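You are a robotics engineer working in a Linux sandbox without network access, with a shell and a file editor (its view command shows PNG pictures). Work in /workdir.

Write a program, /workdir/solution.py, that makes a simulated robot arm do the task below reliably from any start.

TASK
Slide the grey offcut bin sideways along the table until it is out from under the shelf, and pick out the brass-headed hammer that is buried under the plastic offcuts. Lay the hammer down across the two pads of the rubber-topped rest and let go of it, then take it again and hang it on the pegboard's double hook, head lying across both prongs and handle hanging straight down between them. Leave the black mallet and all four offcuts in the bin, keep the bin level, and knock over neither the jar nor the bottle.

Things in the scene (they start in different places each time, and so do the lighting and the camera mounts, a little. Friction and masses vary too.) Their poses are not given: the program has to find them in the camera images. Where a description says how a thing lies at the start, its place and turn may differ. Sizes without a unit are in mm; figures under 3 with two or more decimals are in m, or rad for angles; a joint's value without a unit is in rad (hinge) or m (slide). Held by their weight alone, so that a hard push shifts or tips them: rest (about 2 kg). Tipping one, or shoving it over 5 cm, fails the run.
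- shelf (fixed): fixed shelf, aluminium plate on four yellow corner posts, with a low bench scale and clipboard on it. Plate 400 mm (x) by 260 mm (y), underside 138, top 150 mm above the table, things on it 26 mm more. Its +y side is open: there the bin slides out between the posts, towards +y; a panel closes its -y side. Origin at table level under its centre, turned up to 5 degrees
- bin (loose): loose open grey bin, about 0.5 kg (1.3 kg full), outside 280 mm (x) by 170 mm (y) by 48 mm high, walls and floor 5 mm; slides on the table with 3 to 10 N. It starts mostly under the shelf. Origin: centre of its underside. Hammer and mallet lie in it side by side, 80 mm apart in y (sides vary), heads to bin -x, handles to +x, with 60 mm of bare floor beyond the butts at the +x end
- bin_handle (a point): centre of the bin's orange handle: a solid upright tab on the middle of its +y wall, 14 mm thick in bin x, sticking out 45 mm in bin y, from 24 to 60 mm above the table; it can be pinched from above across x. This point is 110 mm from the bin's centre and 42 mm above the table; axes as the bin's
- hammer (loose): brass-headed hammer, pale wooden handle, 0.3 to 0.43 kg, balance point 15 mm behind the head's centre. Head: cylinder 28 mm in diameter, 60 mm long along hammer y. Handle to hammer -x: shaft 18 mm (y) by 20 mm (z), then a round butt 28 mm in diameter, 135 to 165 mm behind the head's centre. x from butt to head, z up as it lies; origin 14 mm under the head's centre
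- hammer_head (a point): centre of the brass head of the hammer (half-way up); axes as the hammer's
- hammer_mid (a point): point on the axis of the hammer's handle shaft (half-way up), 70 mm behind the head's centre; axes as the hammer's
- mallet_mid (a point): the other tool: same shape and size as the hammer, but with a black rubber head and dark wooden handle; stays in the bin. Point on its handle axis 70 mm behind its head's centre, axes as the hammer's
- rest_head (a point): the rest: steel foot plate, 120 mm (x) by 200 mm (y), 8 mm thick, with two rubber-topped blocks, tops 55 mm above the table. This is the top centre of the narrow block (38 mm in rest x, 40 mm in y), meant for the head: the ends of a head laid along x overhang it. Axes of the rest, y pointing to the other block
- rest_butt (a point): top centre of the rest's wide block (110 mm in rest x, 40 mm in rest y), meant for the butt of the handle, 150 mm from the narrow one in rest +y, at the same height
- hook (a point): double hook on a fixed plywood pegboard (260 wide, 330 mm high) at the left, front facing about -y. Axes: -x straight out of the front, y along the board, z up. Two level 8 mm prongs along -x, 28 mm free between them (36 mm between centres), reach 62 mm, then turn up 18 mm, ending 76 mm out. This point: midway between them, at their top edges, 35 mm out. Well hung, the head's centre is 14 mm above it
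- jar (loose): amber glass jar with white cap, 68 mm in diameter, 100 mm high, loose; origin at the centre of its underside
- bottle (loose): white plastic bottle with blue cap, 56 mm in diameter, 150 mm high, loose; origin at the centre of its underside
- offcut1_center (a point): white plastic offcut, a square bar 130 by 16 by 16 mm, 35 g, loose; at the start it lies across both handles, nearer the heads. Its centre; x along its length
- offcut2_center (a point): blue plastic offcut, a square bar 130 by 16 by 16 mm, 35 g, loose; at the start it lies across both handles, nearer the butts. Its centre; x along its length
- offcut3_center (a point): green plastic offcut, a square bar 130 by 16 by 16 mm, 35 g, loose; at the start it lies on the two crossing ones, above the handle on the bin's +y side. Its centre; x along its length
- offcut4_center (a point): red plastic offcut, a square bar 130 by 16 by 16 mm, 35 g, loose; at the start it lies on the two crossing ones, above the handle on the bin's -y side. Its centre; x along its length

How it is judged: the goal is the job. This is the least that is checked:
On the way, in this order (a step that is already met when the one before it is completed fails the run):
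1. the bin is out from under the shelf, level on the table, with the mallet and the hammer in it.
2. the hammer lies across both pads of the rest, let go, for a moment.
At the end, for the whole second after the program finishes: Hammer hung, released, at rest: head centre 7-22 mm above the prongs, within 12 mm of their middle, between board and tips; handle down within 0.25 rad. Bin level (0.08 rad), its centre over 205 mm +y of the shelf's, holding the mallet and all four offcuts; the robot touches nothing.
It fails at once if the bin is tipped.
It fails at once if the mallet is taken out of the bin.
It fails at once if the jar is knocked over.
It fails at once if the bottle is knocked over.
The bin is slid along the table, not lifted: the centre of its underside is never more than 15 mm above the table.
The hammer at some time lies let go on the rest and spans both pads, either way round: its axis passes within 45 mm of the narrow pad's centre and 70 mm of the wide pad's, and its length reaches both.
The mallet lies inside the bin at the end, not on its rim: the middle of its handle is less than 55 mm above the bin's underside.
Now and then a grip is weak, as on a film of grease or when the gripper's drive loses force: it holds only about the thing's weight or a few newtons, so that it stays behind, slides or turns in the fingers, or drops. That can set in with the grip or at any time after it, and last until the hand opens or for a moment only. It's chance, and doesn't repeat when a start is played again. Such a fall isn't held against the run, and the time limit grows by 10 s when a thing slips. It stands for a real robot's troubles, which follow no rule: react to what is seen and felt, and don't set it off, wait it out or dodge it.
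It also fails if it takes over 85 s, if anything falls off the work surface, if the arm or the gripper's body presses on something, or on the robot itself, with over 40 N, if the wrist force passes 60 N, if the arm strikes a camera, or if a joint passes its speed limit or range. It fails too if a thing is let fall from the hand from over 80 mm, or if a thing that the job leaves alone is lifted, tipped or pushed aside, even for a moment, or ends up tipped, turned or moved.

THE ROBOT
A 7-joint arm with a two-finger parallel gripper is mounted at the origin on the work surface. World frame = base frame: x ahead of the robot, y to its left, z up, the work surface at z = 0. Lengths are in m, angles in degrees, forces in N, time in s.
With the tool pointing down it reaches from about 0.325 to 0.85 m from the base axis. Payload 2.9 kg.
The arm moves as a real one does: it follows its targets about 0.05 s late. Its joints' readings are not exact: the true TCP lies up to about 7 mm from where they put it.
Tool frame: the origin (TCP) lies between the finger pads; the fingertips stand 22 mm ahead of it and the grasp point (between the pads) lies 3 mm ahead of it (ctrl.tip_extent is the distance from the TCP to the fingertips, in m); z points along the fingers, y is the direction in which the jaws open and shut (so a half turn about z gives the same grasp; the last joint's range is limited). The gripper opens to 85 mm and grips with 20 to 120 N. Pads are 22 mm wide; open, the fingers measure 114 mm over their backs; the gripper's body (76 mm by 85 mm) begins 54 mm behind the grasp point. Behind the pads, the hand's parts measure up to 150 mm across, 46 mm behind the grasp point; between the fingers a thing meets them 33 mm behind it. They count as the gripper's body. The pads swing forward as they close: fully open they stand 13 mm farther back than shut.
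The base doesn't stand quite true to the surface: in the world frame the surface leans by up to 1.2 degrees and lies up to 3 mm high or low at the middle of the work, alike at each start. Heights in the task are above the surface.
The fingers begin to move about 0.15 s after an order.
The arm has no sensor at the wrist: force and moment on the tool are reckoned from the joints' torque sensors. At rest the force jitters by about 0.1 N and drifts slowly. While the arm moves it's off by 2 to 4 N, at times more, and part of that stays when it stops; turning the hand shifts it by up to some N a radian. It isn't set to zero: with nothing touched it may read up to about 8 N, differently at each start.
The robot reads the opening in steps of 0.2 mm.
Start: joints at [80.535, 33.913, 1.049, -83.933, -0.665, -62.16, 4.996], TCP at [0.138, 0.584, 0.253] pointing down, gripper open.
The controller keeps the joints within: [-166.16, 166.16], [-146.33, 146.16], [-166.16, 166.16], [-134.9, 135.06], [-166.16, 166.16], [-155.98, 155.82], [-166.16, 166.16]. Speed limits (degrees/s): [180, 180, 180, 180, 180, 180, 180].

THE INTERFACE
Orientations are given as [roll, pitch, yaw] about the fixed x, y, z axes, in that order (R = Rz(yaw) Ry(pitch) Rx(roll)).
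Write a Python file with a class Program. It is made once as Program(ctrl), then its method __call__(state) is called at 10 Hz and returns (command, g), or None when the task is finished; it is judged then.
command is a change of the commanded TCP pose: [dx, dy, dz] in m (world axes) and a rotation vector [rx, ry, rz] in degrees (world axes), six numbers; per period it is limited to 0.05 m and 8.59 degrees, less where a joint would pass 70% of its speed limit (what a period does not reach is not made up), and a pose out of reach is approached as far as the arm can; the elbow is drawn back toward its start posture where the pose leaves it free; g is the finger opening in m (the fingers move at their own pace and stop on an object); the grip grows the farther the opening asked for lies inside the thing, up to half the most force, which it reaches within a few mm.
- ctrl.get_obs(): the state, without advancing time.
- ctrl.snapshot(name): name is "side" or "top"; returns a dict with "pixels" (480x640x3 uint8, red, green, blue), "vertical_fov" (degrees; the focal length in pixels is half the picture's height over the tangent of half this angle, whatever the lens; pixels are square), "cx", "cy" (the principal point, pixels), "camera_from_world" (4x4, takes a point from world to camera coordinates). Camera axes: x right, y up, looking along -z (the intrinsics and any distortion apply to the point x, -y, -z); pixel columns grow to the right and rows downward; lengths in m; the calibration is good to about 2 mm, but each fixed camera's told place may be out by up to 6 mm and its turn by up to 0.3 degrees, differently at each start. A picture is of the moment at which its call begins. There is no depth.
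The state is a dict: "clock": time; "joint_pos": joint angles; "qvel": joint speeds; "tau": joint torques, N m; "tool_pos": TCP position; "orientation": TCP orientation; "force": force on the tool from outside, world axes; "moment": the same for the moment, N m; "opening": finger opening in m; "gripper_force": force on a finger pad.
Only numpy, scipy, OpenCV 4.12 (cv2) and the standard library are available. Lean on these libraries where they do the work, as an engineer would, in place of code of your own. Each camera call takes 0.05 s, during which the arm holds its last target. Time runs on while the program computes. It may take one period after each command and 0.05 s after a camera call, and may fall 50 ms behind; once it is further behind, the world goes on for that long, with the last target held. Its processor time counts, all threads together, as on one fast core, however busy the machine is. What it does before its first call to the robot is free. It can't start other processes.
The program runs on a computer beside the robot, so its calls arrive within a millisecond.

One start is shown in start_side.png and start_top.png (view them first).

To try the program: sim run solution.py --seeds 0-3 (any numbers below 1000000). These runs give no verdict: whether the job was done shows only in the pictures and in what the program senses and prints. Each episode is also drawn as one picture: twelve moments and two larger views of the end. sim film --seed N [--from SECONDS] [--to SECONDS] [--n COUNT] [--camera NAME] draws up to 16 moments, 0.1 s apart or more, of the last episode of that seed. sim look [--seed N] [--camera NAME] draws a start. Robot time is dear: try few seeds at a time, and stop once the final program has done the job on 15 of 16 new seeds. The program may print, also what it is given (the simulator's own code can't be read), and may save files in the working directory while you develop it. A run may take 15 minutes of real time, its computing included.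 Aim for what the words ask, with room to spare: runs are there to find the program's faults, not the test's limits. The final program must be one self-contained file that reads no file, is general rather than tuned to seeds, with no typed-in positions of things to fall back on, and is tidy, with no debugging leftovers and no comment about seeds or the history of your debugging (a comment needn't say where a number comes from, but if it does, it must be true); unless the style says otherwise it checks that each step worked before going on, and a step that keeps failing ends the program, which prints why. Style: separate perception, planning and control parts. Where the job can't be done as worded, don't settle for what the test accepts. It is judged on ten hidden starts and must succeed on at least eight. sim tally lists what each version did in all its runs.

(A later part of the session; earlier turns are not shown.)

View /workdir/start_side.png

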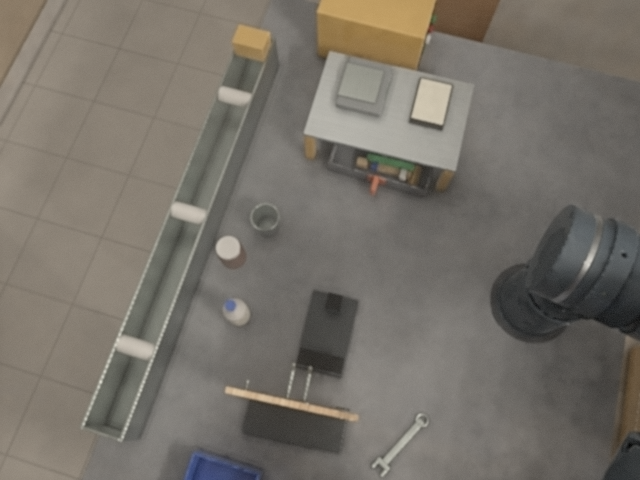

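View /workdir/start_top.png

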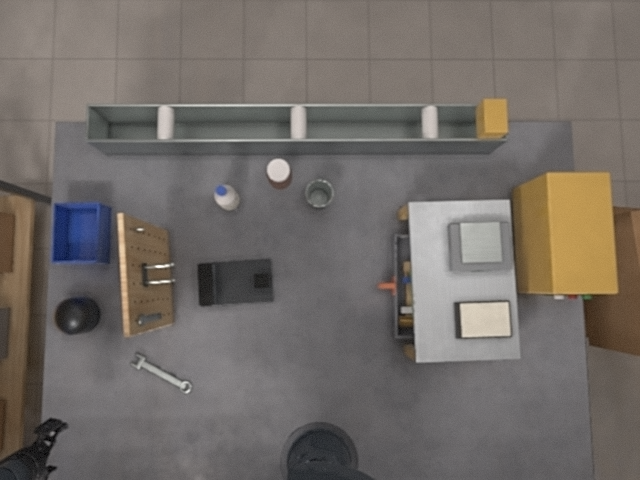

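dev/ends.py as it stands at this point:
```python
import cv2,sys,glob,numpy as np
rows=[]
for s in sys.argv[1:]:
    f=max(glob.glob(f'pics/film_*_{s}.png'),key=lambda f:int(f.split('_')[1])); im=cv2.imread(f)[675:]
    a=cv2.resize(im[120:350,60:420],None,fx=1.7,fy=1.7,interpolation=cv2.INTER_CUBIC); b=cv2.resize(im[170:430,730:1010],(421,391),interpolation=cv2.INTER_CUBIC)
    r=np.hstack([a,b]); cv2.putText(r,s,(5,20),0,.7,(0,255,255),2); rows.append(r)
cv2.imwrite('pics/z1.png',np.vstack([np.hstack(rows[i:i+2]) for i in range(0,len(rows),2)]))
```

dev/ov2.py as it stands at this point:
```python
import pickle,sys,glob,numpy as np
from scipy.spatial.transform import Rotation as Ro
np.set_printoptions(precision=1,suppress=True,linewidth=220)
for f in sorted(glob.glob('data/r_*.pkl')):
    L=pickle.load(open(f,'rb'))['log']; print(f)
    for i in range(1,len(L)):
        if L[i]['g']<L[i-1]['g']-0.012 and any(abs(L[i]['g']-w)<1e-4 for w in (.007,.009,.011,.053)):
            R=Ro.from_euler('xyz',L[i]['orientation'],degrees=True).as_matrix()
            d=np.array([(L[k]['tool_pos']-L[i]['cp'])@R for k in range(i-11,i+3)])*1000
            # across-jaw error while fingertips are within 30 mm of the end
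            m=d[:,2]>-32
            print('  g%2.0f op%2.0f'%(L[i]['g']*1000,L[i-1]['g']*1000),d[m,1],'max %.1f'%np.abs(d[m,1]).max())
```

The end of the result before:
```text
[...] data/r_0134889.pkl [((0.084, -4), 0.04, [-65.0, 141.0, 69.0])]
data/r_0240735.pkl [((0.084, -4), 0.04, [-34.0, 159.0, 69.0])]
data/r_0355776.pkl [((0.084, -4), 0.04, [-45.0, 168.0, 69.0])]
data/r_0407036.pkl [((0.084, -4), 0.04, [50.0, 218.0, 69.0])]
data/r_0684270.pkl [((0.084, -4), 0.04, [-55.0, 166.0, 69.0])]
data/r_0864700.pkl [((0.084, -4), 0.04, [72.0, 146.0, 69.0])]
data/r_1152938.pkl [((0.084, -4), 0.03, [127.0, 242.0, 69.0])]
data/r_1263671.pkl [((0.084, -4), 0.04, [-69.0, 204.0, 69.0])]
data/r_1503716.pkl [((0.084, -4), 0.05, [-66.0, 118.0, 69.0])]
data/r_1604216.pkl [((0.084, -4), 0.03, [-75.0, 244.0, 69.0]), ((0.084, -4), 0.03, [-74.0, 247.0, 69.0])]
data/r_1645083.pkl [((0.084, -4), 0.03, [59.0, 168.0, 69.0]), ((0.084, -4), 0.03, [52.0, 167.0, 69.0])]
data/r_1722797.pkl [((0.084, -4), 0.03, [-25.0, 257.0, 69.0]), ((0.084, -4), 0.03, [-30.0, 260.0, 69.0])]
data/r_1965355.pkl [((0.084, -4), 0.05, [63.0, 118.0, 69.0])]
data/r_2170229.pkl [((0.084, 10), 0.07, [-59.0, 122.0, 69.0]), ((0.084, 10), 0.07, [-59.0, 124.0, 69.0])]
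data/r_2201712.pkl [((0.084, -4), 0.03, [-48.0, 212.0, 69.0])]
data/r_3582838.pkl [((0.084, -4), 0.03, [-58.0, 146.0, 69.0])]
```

```bash
cd /workdir; sim run dev/run.py --seeds 208,102 | grep -v -e BAR  -e 'white [0-9]' -e SEEN | cut -c1-280; sed -i 's/range(i-11,i+3)/range(i-14,i+3)/' dev/ov2.py; python3 dev/ov2.py | grep -A7 -e 1965355 -e 2170229
```

```text
seed 208: ran (61.45 s, 0.6 s of it while the program computed)
  peaks (forces smoothed over 0.04 s; joint_speed as a share of its limit): {'wrist_N': 21.61, 'joint_speed': 0.55}
  printed:
    ID 2170229
    BASE [-4.9 -0.3 -0. ] [np.float64(0.85), np.float64(0.64)]
      0.8 s  pull bin
    TRIM bin [3.5 1.1 1.9] [-1.3 -4.   0. ]
      9.3 s  move offcuts
     36.6 s  lay hammer on rest
    SHAFT [-36.  -0.  14.] [-0.01 -0.17 -0.98] 0.036
    TRIM hammer [0.9 5.6 4.3] [ 2.1 -4.3  0. ]
     45.3 s  hang hammer
    HEADGRASP 0.084 [ 2.  0. 10.]
    HEAD 20 0.75 [-0.2 -2.3  9.3] 3
    HEAD 19 0.7 [-1.2 -0.3  7.2] 1
    HEAD 21 0.78 [ 2.1 -1.6  9.2] 1
    HEAD 22 0.86 [ 1.6 -0.4  1.3] -1
    MOVED 9.649554
    MOVED 4.768358
     59.9 s  done: the hammer hangs on the hook and the offcuts are in the bin
seed 102: ran (60.65 s, 0.6 s of it while the program computed)
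  peaks (forces smoothed over 0.04 s; joint_speed as a share of its limit): {'wrist_N': 17.6, 'joint_speed': 0.55}
  printed:
    ID 1965355
    BASE [-3.   2.4 -0. ] [np.float64(0.78), np.float64(0.85)]
      0.8 s  pull bin
    TRIM bin [-0.7 -0.1  4.1] [-1.3 -4.   0. ]
      9.1 s  move offcuts
     36.3 s  lay hammer on rest
    SHAFT [-36.  -0.  10.] [-0.  0. -1.] 0.042
    TRIM hammer [-0.6  1.   4.3] [-2.  -4.1  0. ]
     45.0 s  hang hammer
    HEADGRASP 0.084 [ 2.  0. 10.]
    HEAD 16 0.64 [ 1.1 -0.2 -4.1] 1
    HEAD 15 0.65 [ 1.7  1.6 -0.3] 1
    HEAD 17 0.7 [ 2.  -0.9  4.6] -1
    HEAD 18 0.68 [ 0.2 -0.8 -3.5] -1
    MOVED 3.2392602
     59.1 s  done: the hammer hangs on the hook and the offcuts are in the bin
seed 102 drawn, picture: /workdir/pics/film_70_102.png
seed 208 drawn, picture: /workdir/pics/film_70_208.png
2 run
data/r_1965355.pkl
  g 7 op45 [2.  1.7 0.9 0.7 0.9 1.1 1.1 0.7 0.3 0.1] max 2.0
  g 9 op42 [-0.1 -0.1  0.2  0.2  0.1  0.   0.   0.1  0.2] max 0.2
  g 9 op42 [0.5 0.5 0.5 0.5 0.5 0.4 0.3 0.3 0.2] max 0.5
  g 9 op42 [ 1.   1.1  0.8  0.6 -0.1 -0.4 -1.1 -2.1 -2.7 -0.3] max 2.7
  g 9 op42 [1.4 0.9 0.5 0.8 1.2 1.3 1.1 0.8 0.8] max 1.4
  g11 op42 [ 0.1  0.1  0.1 -0.2 -0.6 -0.8 -0.4 -0.3 -0.2] max 0.8
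  g53 op84 [1.4 0.8 0.7 1.  1.5 1.7 1.8 1.9 1.4] max 1.9
data/r_2170229.pkl
  g 7 op45 [1.5 1.3 0.8 0.6 0.9 1.4 1.5 1.3 0.8 0.6] max 1.5
  g 9 op42 [-0.   0.1  0.1  0.1  0.2  0.  -0.  -0.1 -0.1] max 0.2
  g 9 op42 [-0.2 -0.1 -0.  -0.  -0.1 -0.2 -0.2 -0.1  0. ] max 0.2
  g 9 op42 [ 1.   1.   0.6  0.4  0.2  0.  -0.5 -1.3 -2.1 -2.1] max 2.1
  g 9 op42 [1.1 0.7 0.5 0.8 1.2 1.2 1.  0.7 0.5] max 1.2
  g11 op36 [ 0.   0.   0.   0.   0.  -0.1 -0.1 -0.1 -0.1] max 0.1
  g53 op84 [1.3 0.8 0.7 1.  1.3 1.4 1.3 1.2 1.1] max 1.4
```

```bash
cd /workdir; md5sum solution.py; sim run solution.py --seeds 300-303 | tee final.txt | grep -v drawn;  python3 dev/ends.py 300 301 302 303
```

View /workdir/pics/z1.png

```text
12f01215ae7ba1b89073cc184316281c  solution.py
seed 300: ran (60.98 s, 0.78 s of it while the program computed)
  peaks (forces smoothed over 0.04 s; joint_speed as a share of its limit): {'wrist_N': 19.2, 'joint_speed': 0.61}
  printed:
      0.9 s  pull bin
      9.6 s  move offcuts
     36.8 s  lay hammer on rest
     45.7 s  hang hammer
     59.6 s  done: the hammer hangs on the hook and the offcuts are in the bin
seed 301: ran (61.73 s, 0.63 s of it while the program computed)
  peaks (forces smoothed over 0.04 s; joint_speed as a share of its limit): {'wrist_N': 20.46, 'joint_speed': 0.54}
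  printed:
      0.9 s  pull bin
      9.9 s  move offcuts
     37.4 s  lay hammer on rest
     46.3 s  hang hammer
     60.3 s  done: the hammer hangs on the hook and the offcuts are in the bin
seed 302: ran (62.09 s, 0.69 s of it while the program computed)
  peaks (forces smoothed over 0.04 s; joint_speed as a share of its limit): {'wrist_N': 23.34, 'joint_speed': 0.49}
  printed:
      0.9 s  pull bin
     10.0 s  move offcuts
     37.6 s  lay hammer on rest
     46.5 s  hang hammer
     60.7 s  done: the hammer hangs on the hook and the offcuts are in the bin
seed 303: ran (61.7 s, 0.6 s of it while the program computed)
  peaks (forces smoothed over 0.04 s; joint_speed as a share of its limit): {'wrist_N': 19.5, 'joint_speed': 0.57}
  printed:
      0.8 s  pull bin
      9.9 s  move offcuts
     37.3 s  lay hammer on rest
     46.2 s  hang hammer
     60.3 s  done: the hammer hangs on the hook and the offcuts are in the bin
4 run
```

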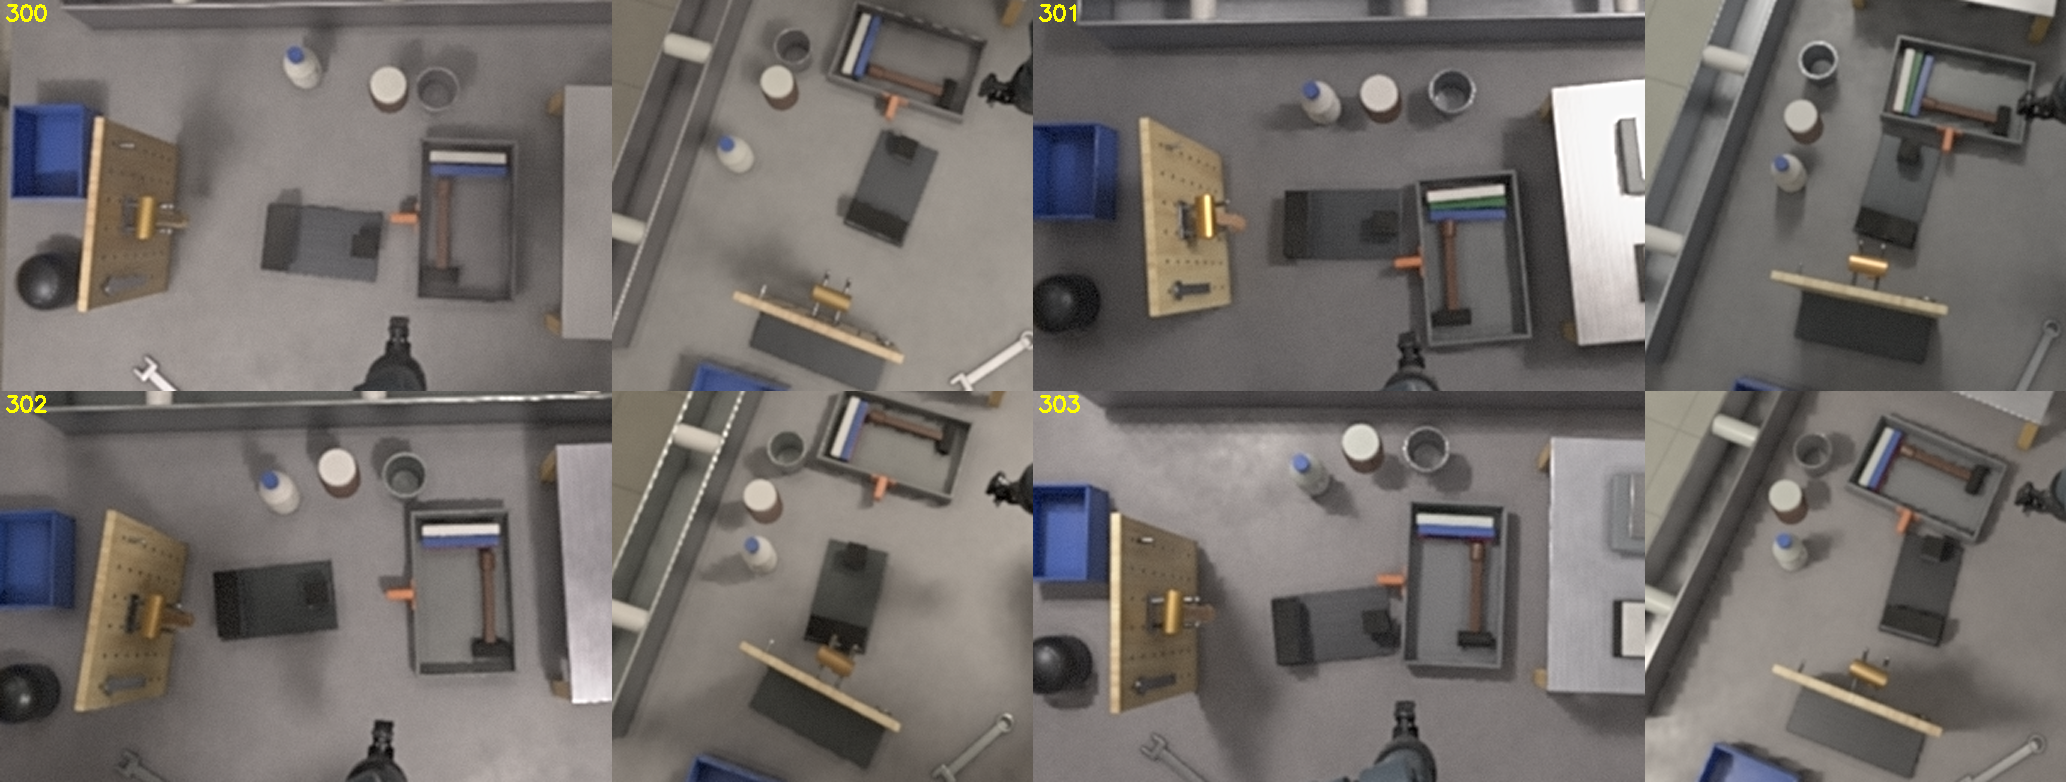

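```bash
cd /workdir; sim run solution.py --seeds 304-307 | tee -a final.txt | grep -v drawn;  python3 dev/ends.py 304 305 306 307
```

View /workdir/pics/z1.png

```text
seed 304: ran (61.66 s, 0.66 s of it while the program computed)
  peaks (forces smoothed over 0.04 s; joint_speed as a share of its limit): {'wrist_N': 16.43, 'joint_speed': 0.57}
  printed:
      0.8 s  pull bin
      9.8 s  move offcuts
     37.3 s  lay hammer on rest
     46.2 s  hang hammer
     60.3 s  done: the hammer hangs on the hook and the offcuts are in the bin
seed 305: ran (61.83 s, 0.72 s of it while the program computed)
  peaks (forces smoothed over 0.04 s; joint_speed as a share of its limit): {'wrist_N': 16.53, 'joint_speed': 0.58}
  printed:
      0.9 s  pull bin
      9.8 s  move offcuts
     37.3 s  lay hammer on rest
     46.4 s  hang hammer
     60.4 s  done: the hammer hangs on the hook and the offcuts are in the bin
seed 306: ran (60.41 s, 0.61 s of it while the program computed)
  peaks (forces smoothed over 0.04 s; joint_speed as a share of its limit): {'wrist_N': 17.89, 'joint_speed': 0.55}
  printed:
      0.9 s  pull bin
      9.1 s  move offcuts
     36.3 s  lay hammer on rest
     44.9 s  hang hammer
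     59.0 s  done: the hammer hangs on the hook and the offcuts are in the bin
seed 307: ran (61.58 s, 0.57 s of it while the program computed)
  peaks (forces smoothed over 0.04 s; joint_speed as a share of its limit): {'wrist_N': 10.6, 'joint_speed': 0.58}
  printed:
      0.8 s  pull bin
      9.8 s  move offcuts
     37.1 s  lay hammer on rest
     46.1 s  hang hammer
     60.2 s  done: the hammer hangs on the hook and the offcuts are in the bin
4 run
```

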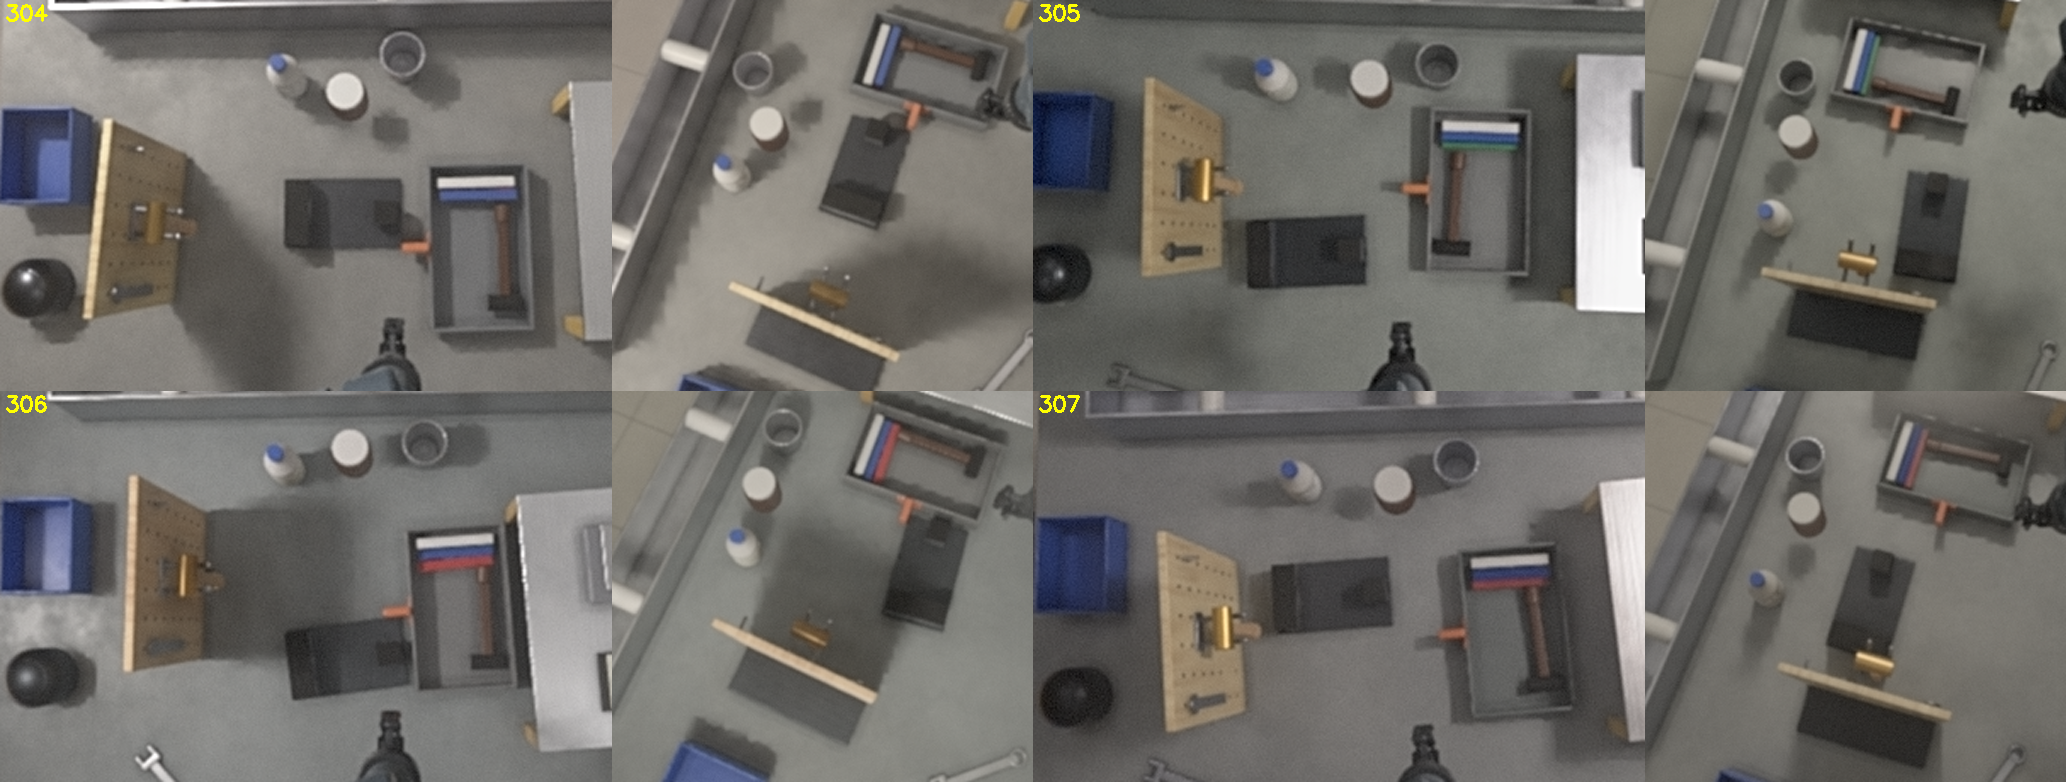

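```bash
cd /workdir; sim run solution.py --seeds 308-311 | tee -a final.txt | grep -v drawn;  python3 dev/ends.py 308 309 310 311
```

View /workdir/pics/z1.png

```text
seed 308: ran (61.63 s, 0.43 s of it while the program computed)
  peaks (forces smoothed over 0.04 s; joint_speed as a share of its limit): {'wrist_N': 17.3, 'joint_speed': 0.55}
  printed:
      0.8 s  pull bin
      9.8 s  move offcuts
     37.1 s  lay hammer on rest
     46.1 s  hang hammer
     60.2 s  done: the hammer hangs on the hook and the offcuts are in the bin
seed 309: ran (62.3 s, 0.6 s of it while the program computed)
  peaks (forces smoothed over 0.04 s; joint_speed as a share of its limit): {'wrist_N': 20.77, 'joint_speed': 0.46}
  printed:
      0.9 s  pull bin
      9.7 s  move offcuts
     37.2 s  lay hammer on rest
     46.5 s  hang hammer
     60.9 s  done: the hammer hangs on the hook and the offcuts are in the bin
seed 310: ran (67.95 s, 0.85 s of it while the program computed)
  peaks (forces smoothed over 0.04 s; joint_speed as a share of its limit): {'wrist_N': 17.18, 'joint_speed': 0.55}
  printed:
      0.8 s  pull bin
      9.8 s  move offcuts
     37.3 s  lay hammer on rest
     41.8 s  setback: the load slipped out of the fingers
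     43.8 s  lay hammer on rest
     52.3 s  hang hammer
     66.5 s  done: the hammer hangs on the hook and the offcuts are in the bin
seed 311: ran (66.93 s, 0.72 s of it while the program computed)
  peaks (forces smoothed over 0.04 s; joint_speed as a share of its limit): {'wrist_N': 11.08, 'joint_speed': 0.53}
  printed:
      0.8 s  pull bin
      9.6 s  move offcuts
     33.5 s  setback: the load slipped out of the fingers
     35.4 s  move offcuts
     42.5 s  lay hammer on rest
     51.4 s  hang hammer
     65.5 s  done: the hammer hangs on the hook and the offcuts are in the bin
4 run
```

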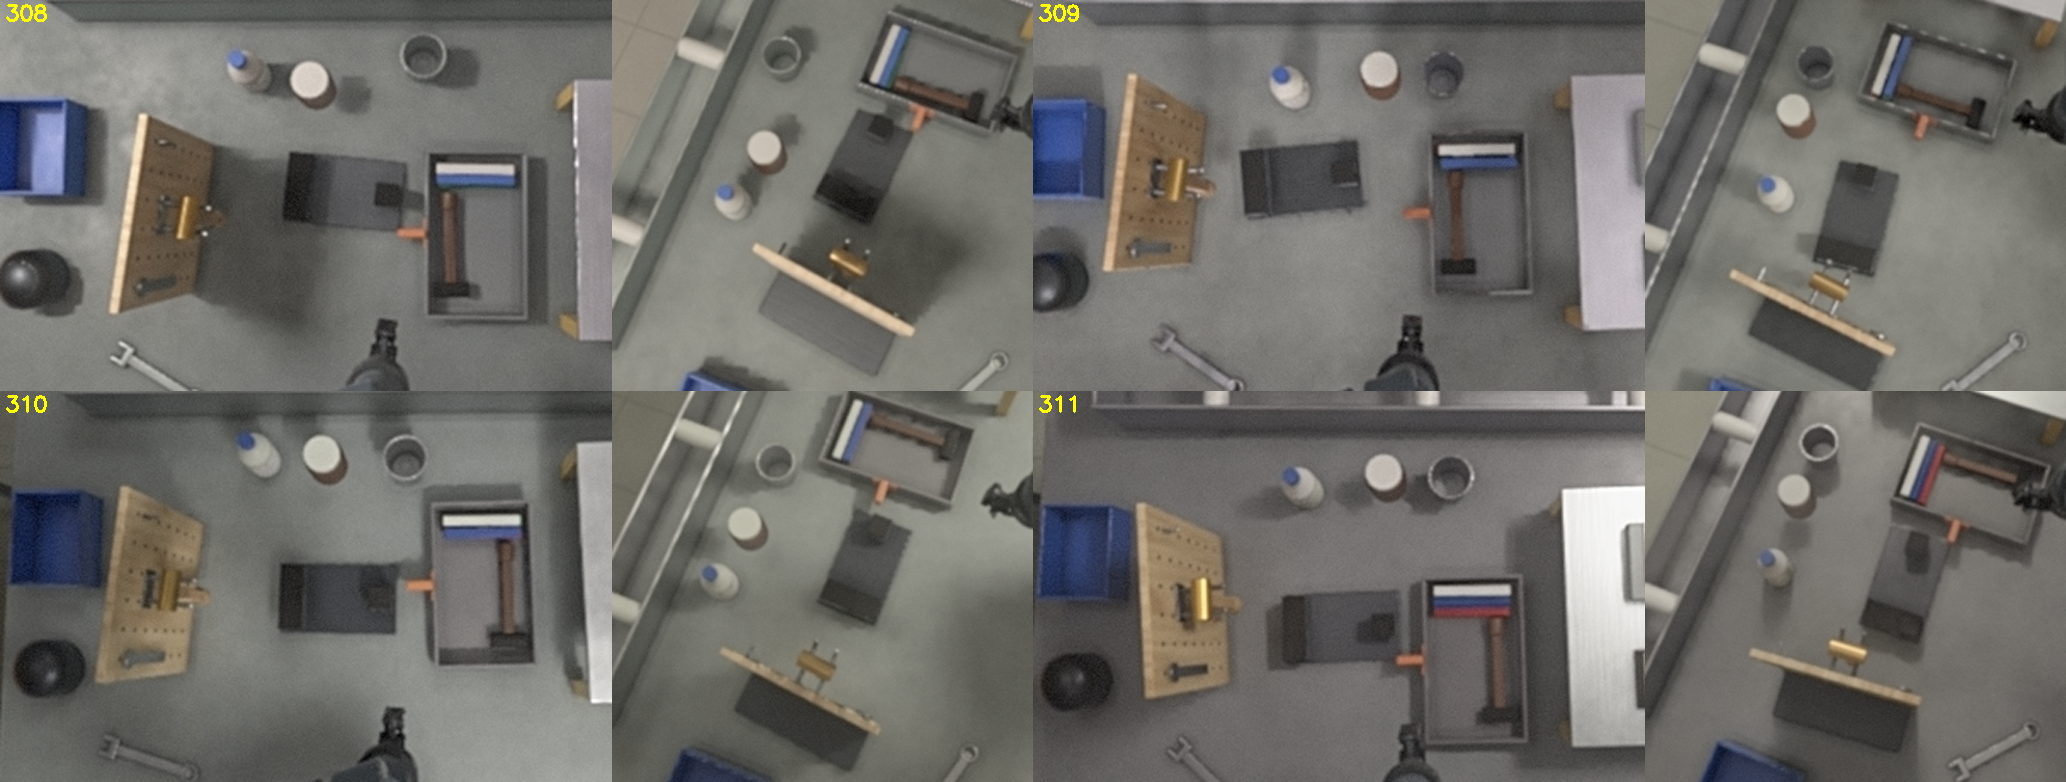

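```bash
cd /workdir; sim run solution.py --seeds 312-315 | tee -a final.txt | grep -v drawn;  python3 dev/ends.py 312 313 314 315; sim tally | tail -8; md5sum solution.py; grep -n -i -e seed -e dbg -e 'open(' solution.py; awk 'length>110' solution.py
```

View /workdir/pics/z1.png

```text
seed 312: ran (67.53 s, 0.83 s of it while the program computed)
  peaks (forces smoothed over 0.04 s; joint_speed as a share of its limit): {'wrist_N': 19.96, 'joint_speed': 0.57}
  printed:
      0.8 s  pull bin
     10.0 s  move offcuts
     21.2 s  setback: the load slipped out of the fingers
     23.4 s  move offcuts
     43.3 s  lay hammer on rest
     52.1 s  hang hammer
     66.1 s  done: the hammer hangs on the hook and the offcuts are in the bin
seed 313: ran (67.72 s, 0.72 s of it while the program computed)
  peaks (forces smoothed over 0.04 s; joint_speed as a share of its limit): {'wrist_N': 19.95, 'joint_speed': 0.53}
  printed:
      0.8 s  pull bin
      9.9 s  move offcuts
     21.3 s  setback: the load slipped out of the fingers
     23.4 s  move offcuts
     43.3 s  lay hammer on rest
     52.3 s  hang hammer
     66.3 s  done: the hammer hangs on the hook and the offcuts are in the bin
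seed 314: ran (60.97 s, 0.47 s of it while the program computed)
  peaks (forces smoothed over 0.04 s; joint_speed as a share of its limit): {'wrist_N': 18.84, 'joint_speed': 0.57}
  printed:
      0.8 s  pull bin
      9.6 s  move offcuts
     36.9 s  lay hammer on rest
     45.7 s  hang hammer
     59.6 s  done: the hammer hangs on the hook and the offcuts are in the bin
seed 315: ran (61.55 s, 0.55 s of it while the program computed)
  peaks (forces smoothed over 0.04 s; joint_speed as a share of its limit): {'wrist_N': 22.25, 'joint_speed': 0.52}
  printed:
      0.8 s  pull bin
      9.7 s  move offcuts
     37.0 s  lay hammer on rest
     45.9 s  hang hammer
     60.1 s  done: the hammer hangs on the hook and the offcuts are in the bin
4 run
version 17, dev/inj_shaft_10.py: 1 runs, on seeds 15; peak wrist force 11 N, highest fall 25 mm, largest shift of a thing to be left alone 0 mm
version 18, dev/inj_head_42.py: 1 runs, on seeds 14; peak wrist force 28 N, highest fall 85 mm, largest shift of a thing to be left alone 0 mm
version 19, solution.py: 4 runs, on seeds 100-103; peak wrist force 47 N, highest fall 10 mm, largest shift of a thing to be left alone 0 mm
version 20, dev/run.py: 1 runs, on seeds 102; peak wrist force 21 N, highest fall 7 mm, largest shift of a thing to be left alone 0 mm
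version 21, dev/run.py: 2 runs, on seeds 102,208; peak wrist force 24 N, highest fall 6 mm, largest shift of a thing to be left alone 0 mm
version 22, solution.py: 12 runs, on seeds 200-211; peak wrist force 34 N, highest fall 9 mm, largest shift of a thing to be left alone 0 mm
version 23, dev/run.py: 2 runs, on seeds 102,208; peak wrist force 22 N, highest fall 8 mm, largest shift of a thing to be left alone 0 mm
version 24, solution.py as it stands: 16 runs, on seeds 300-315; peak wrist force 23 N, highest fall 10 mm, largest shift of a thing to be left alone 0 mm
12f01215ae7ba1b89073cc184316281c  solution.py
```

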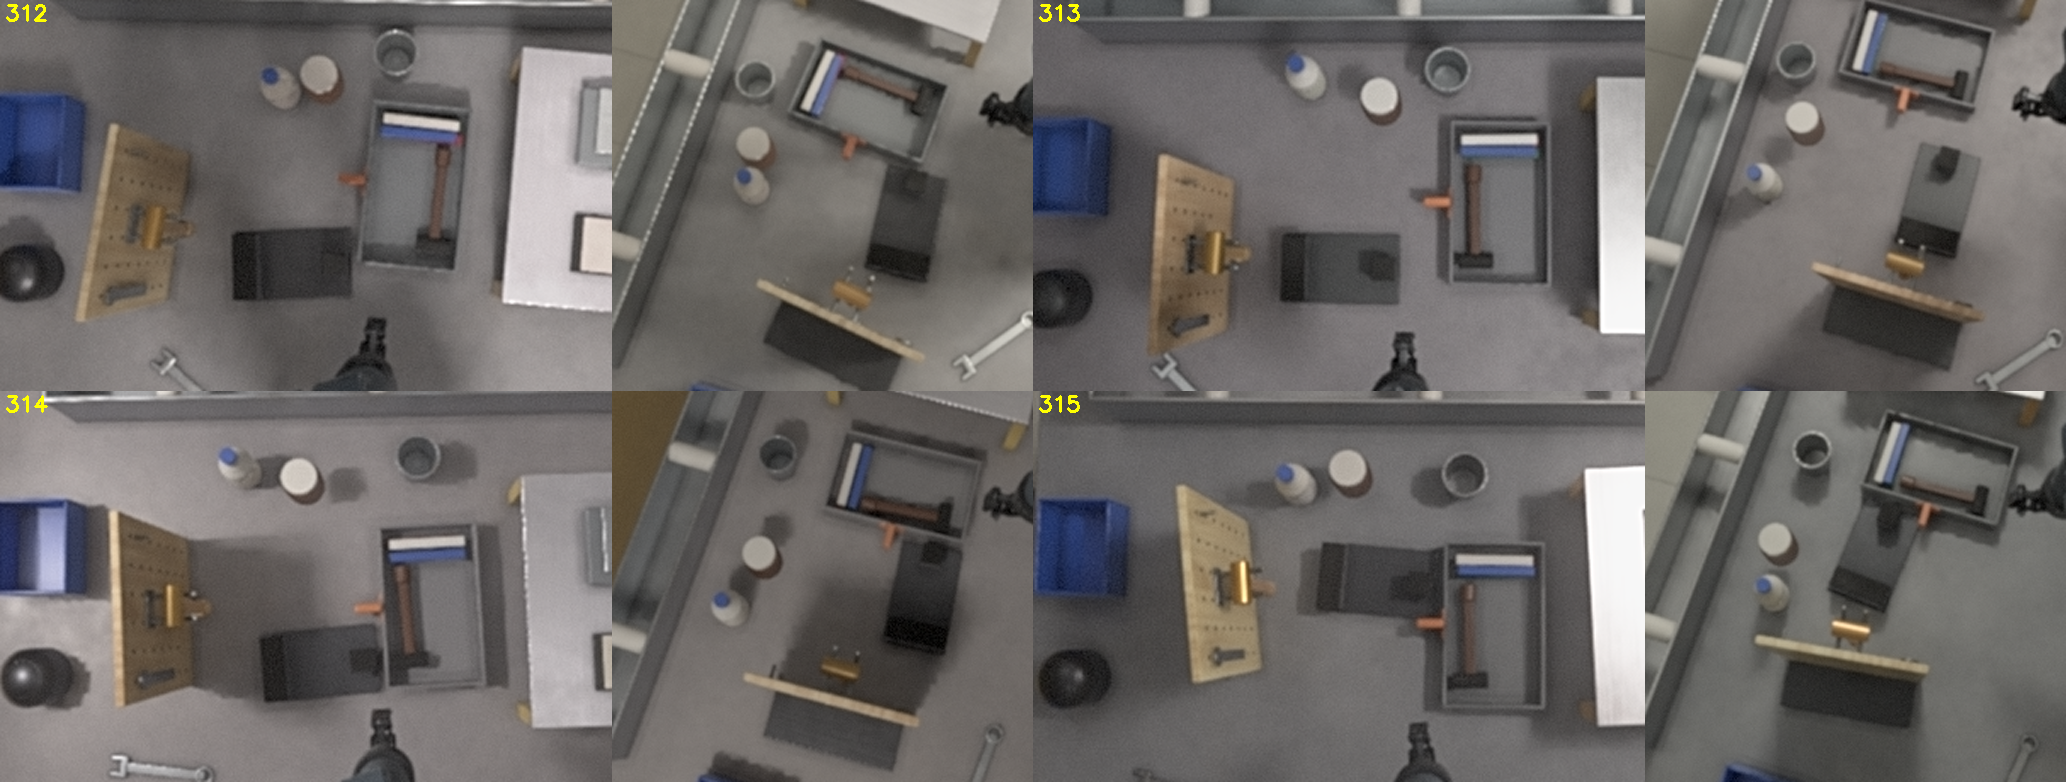

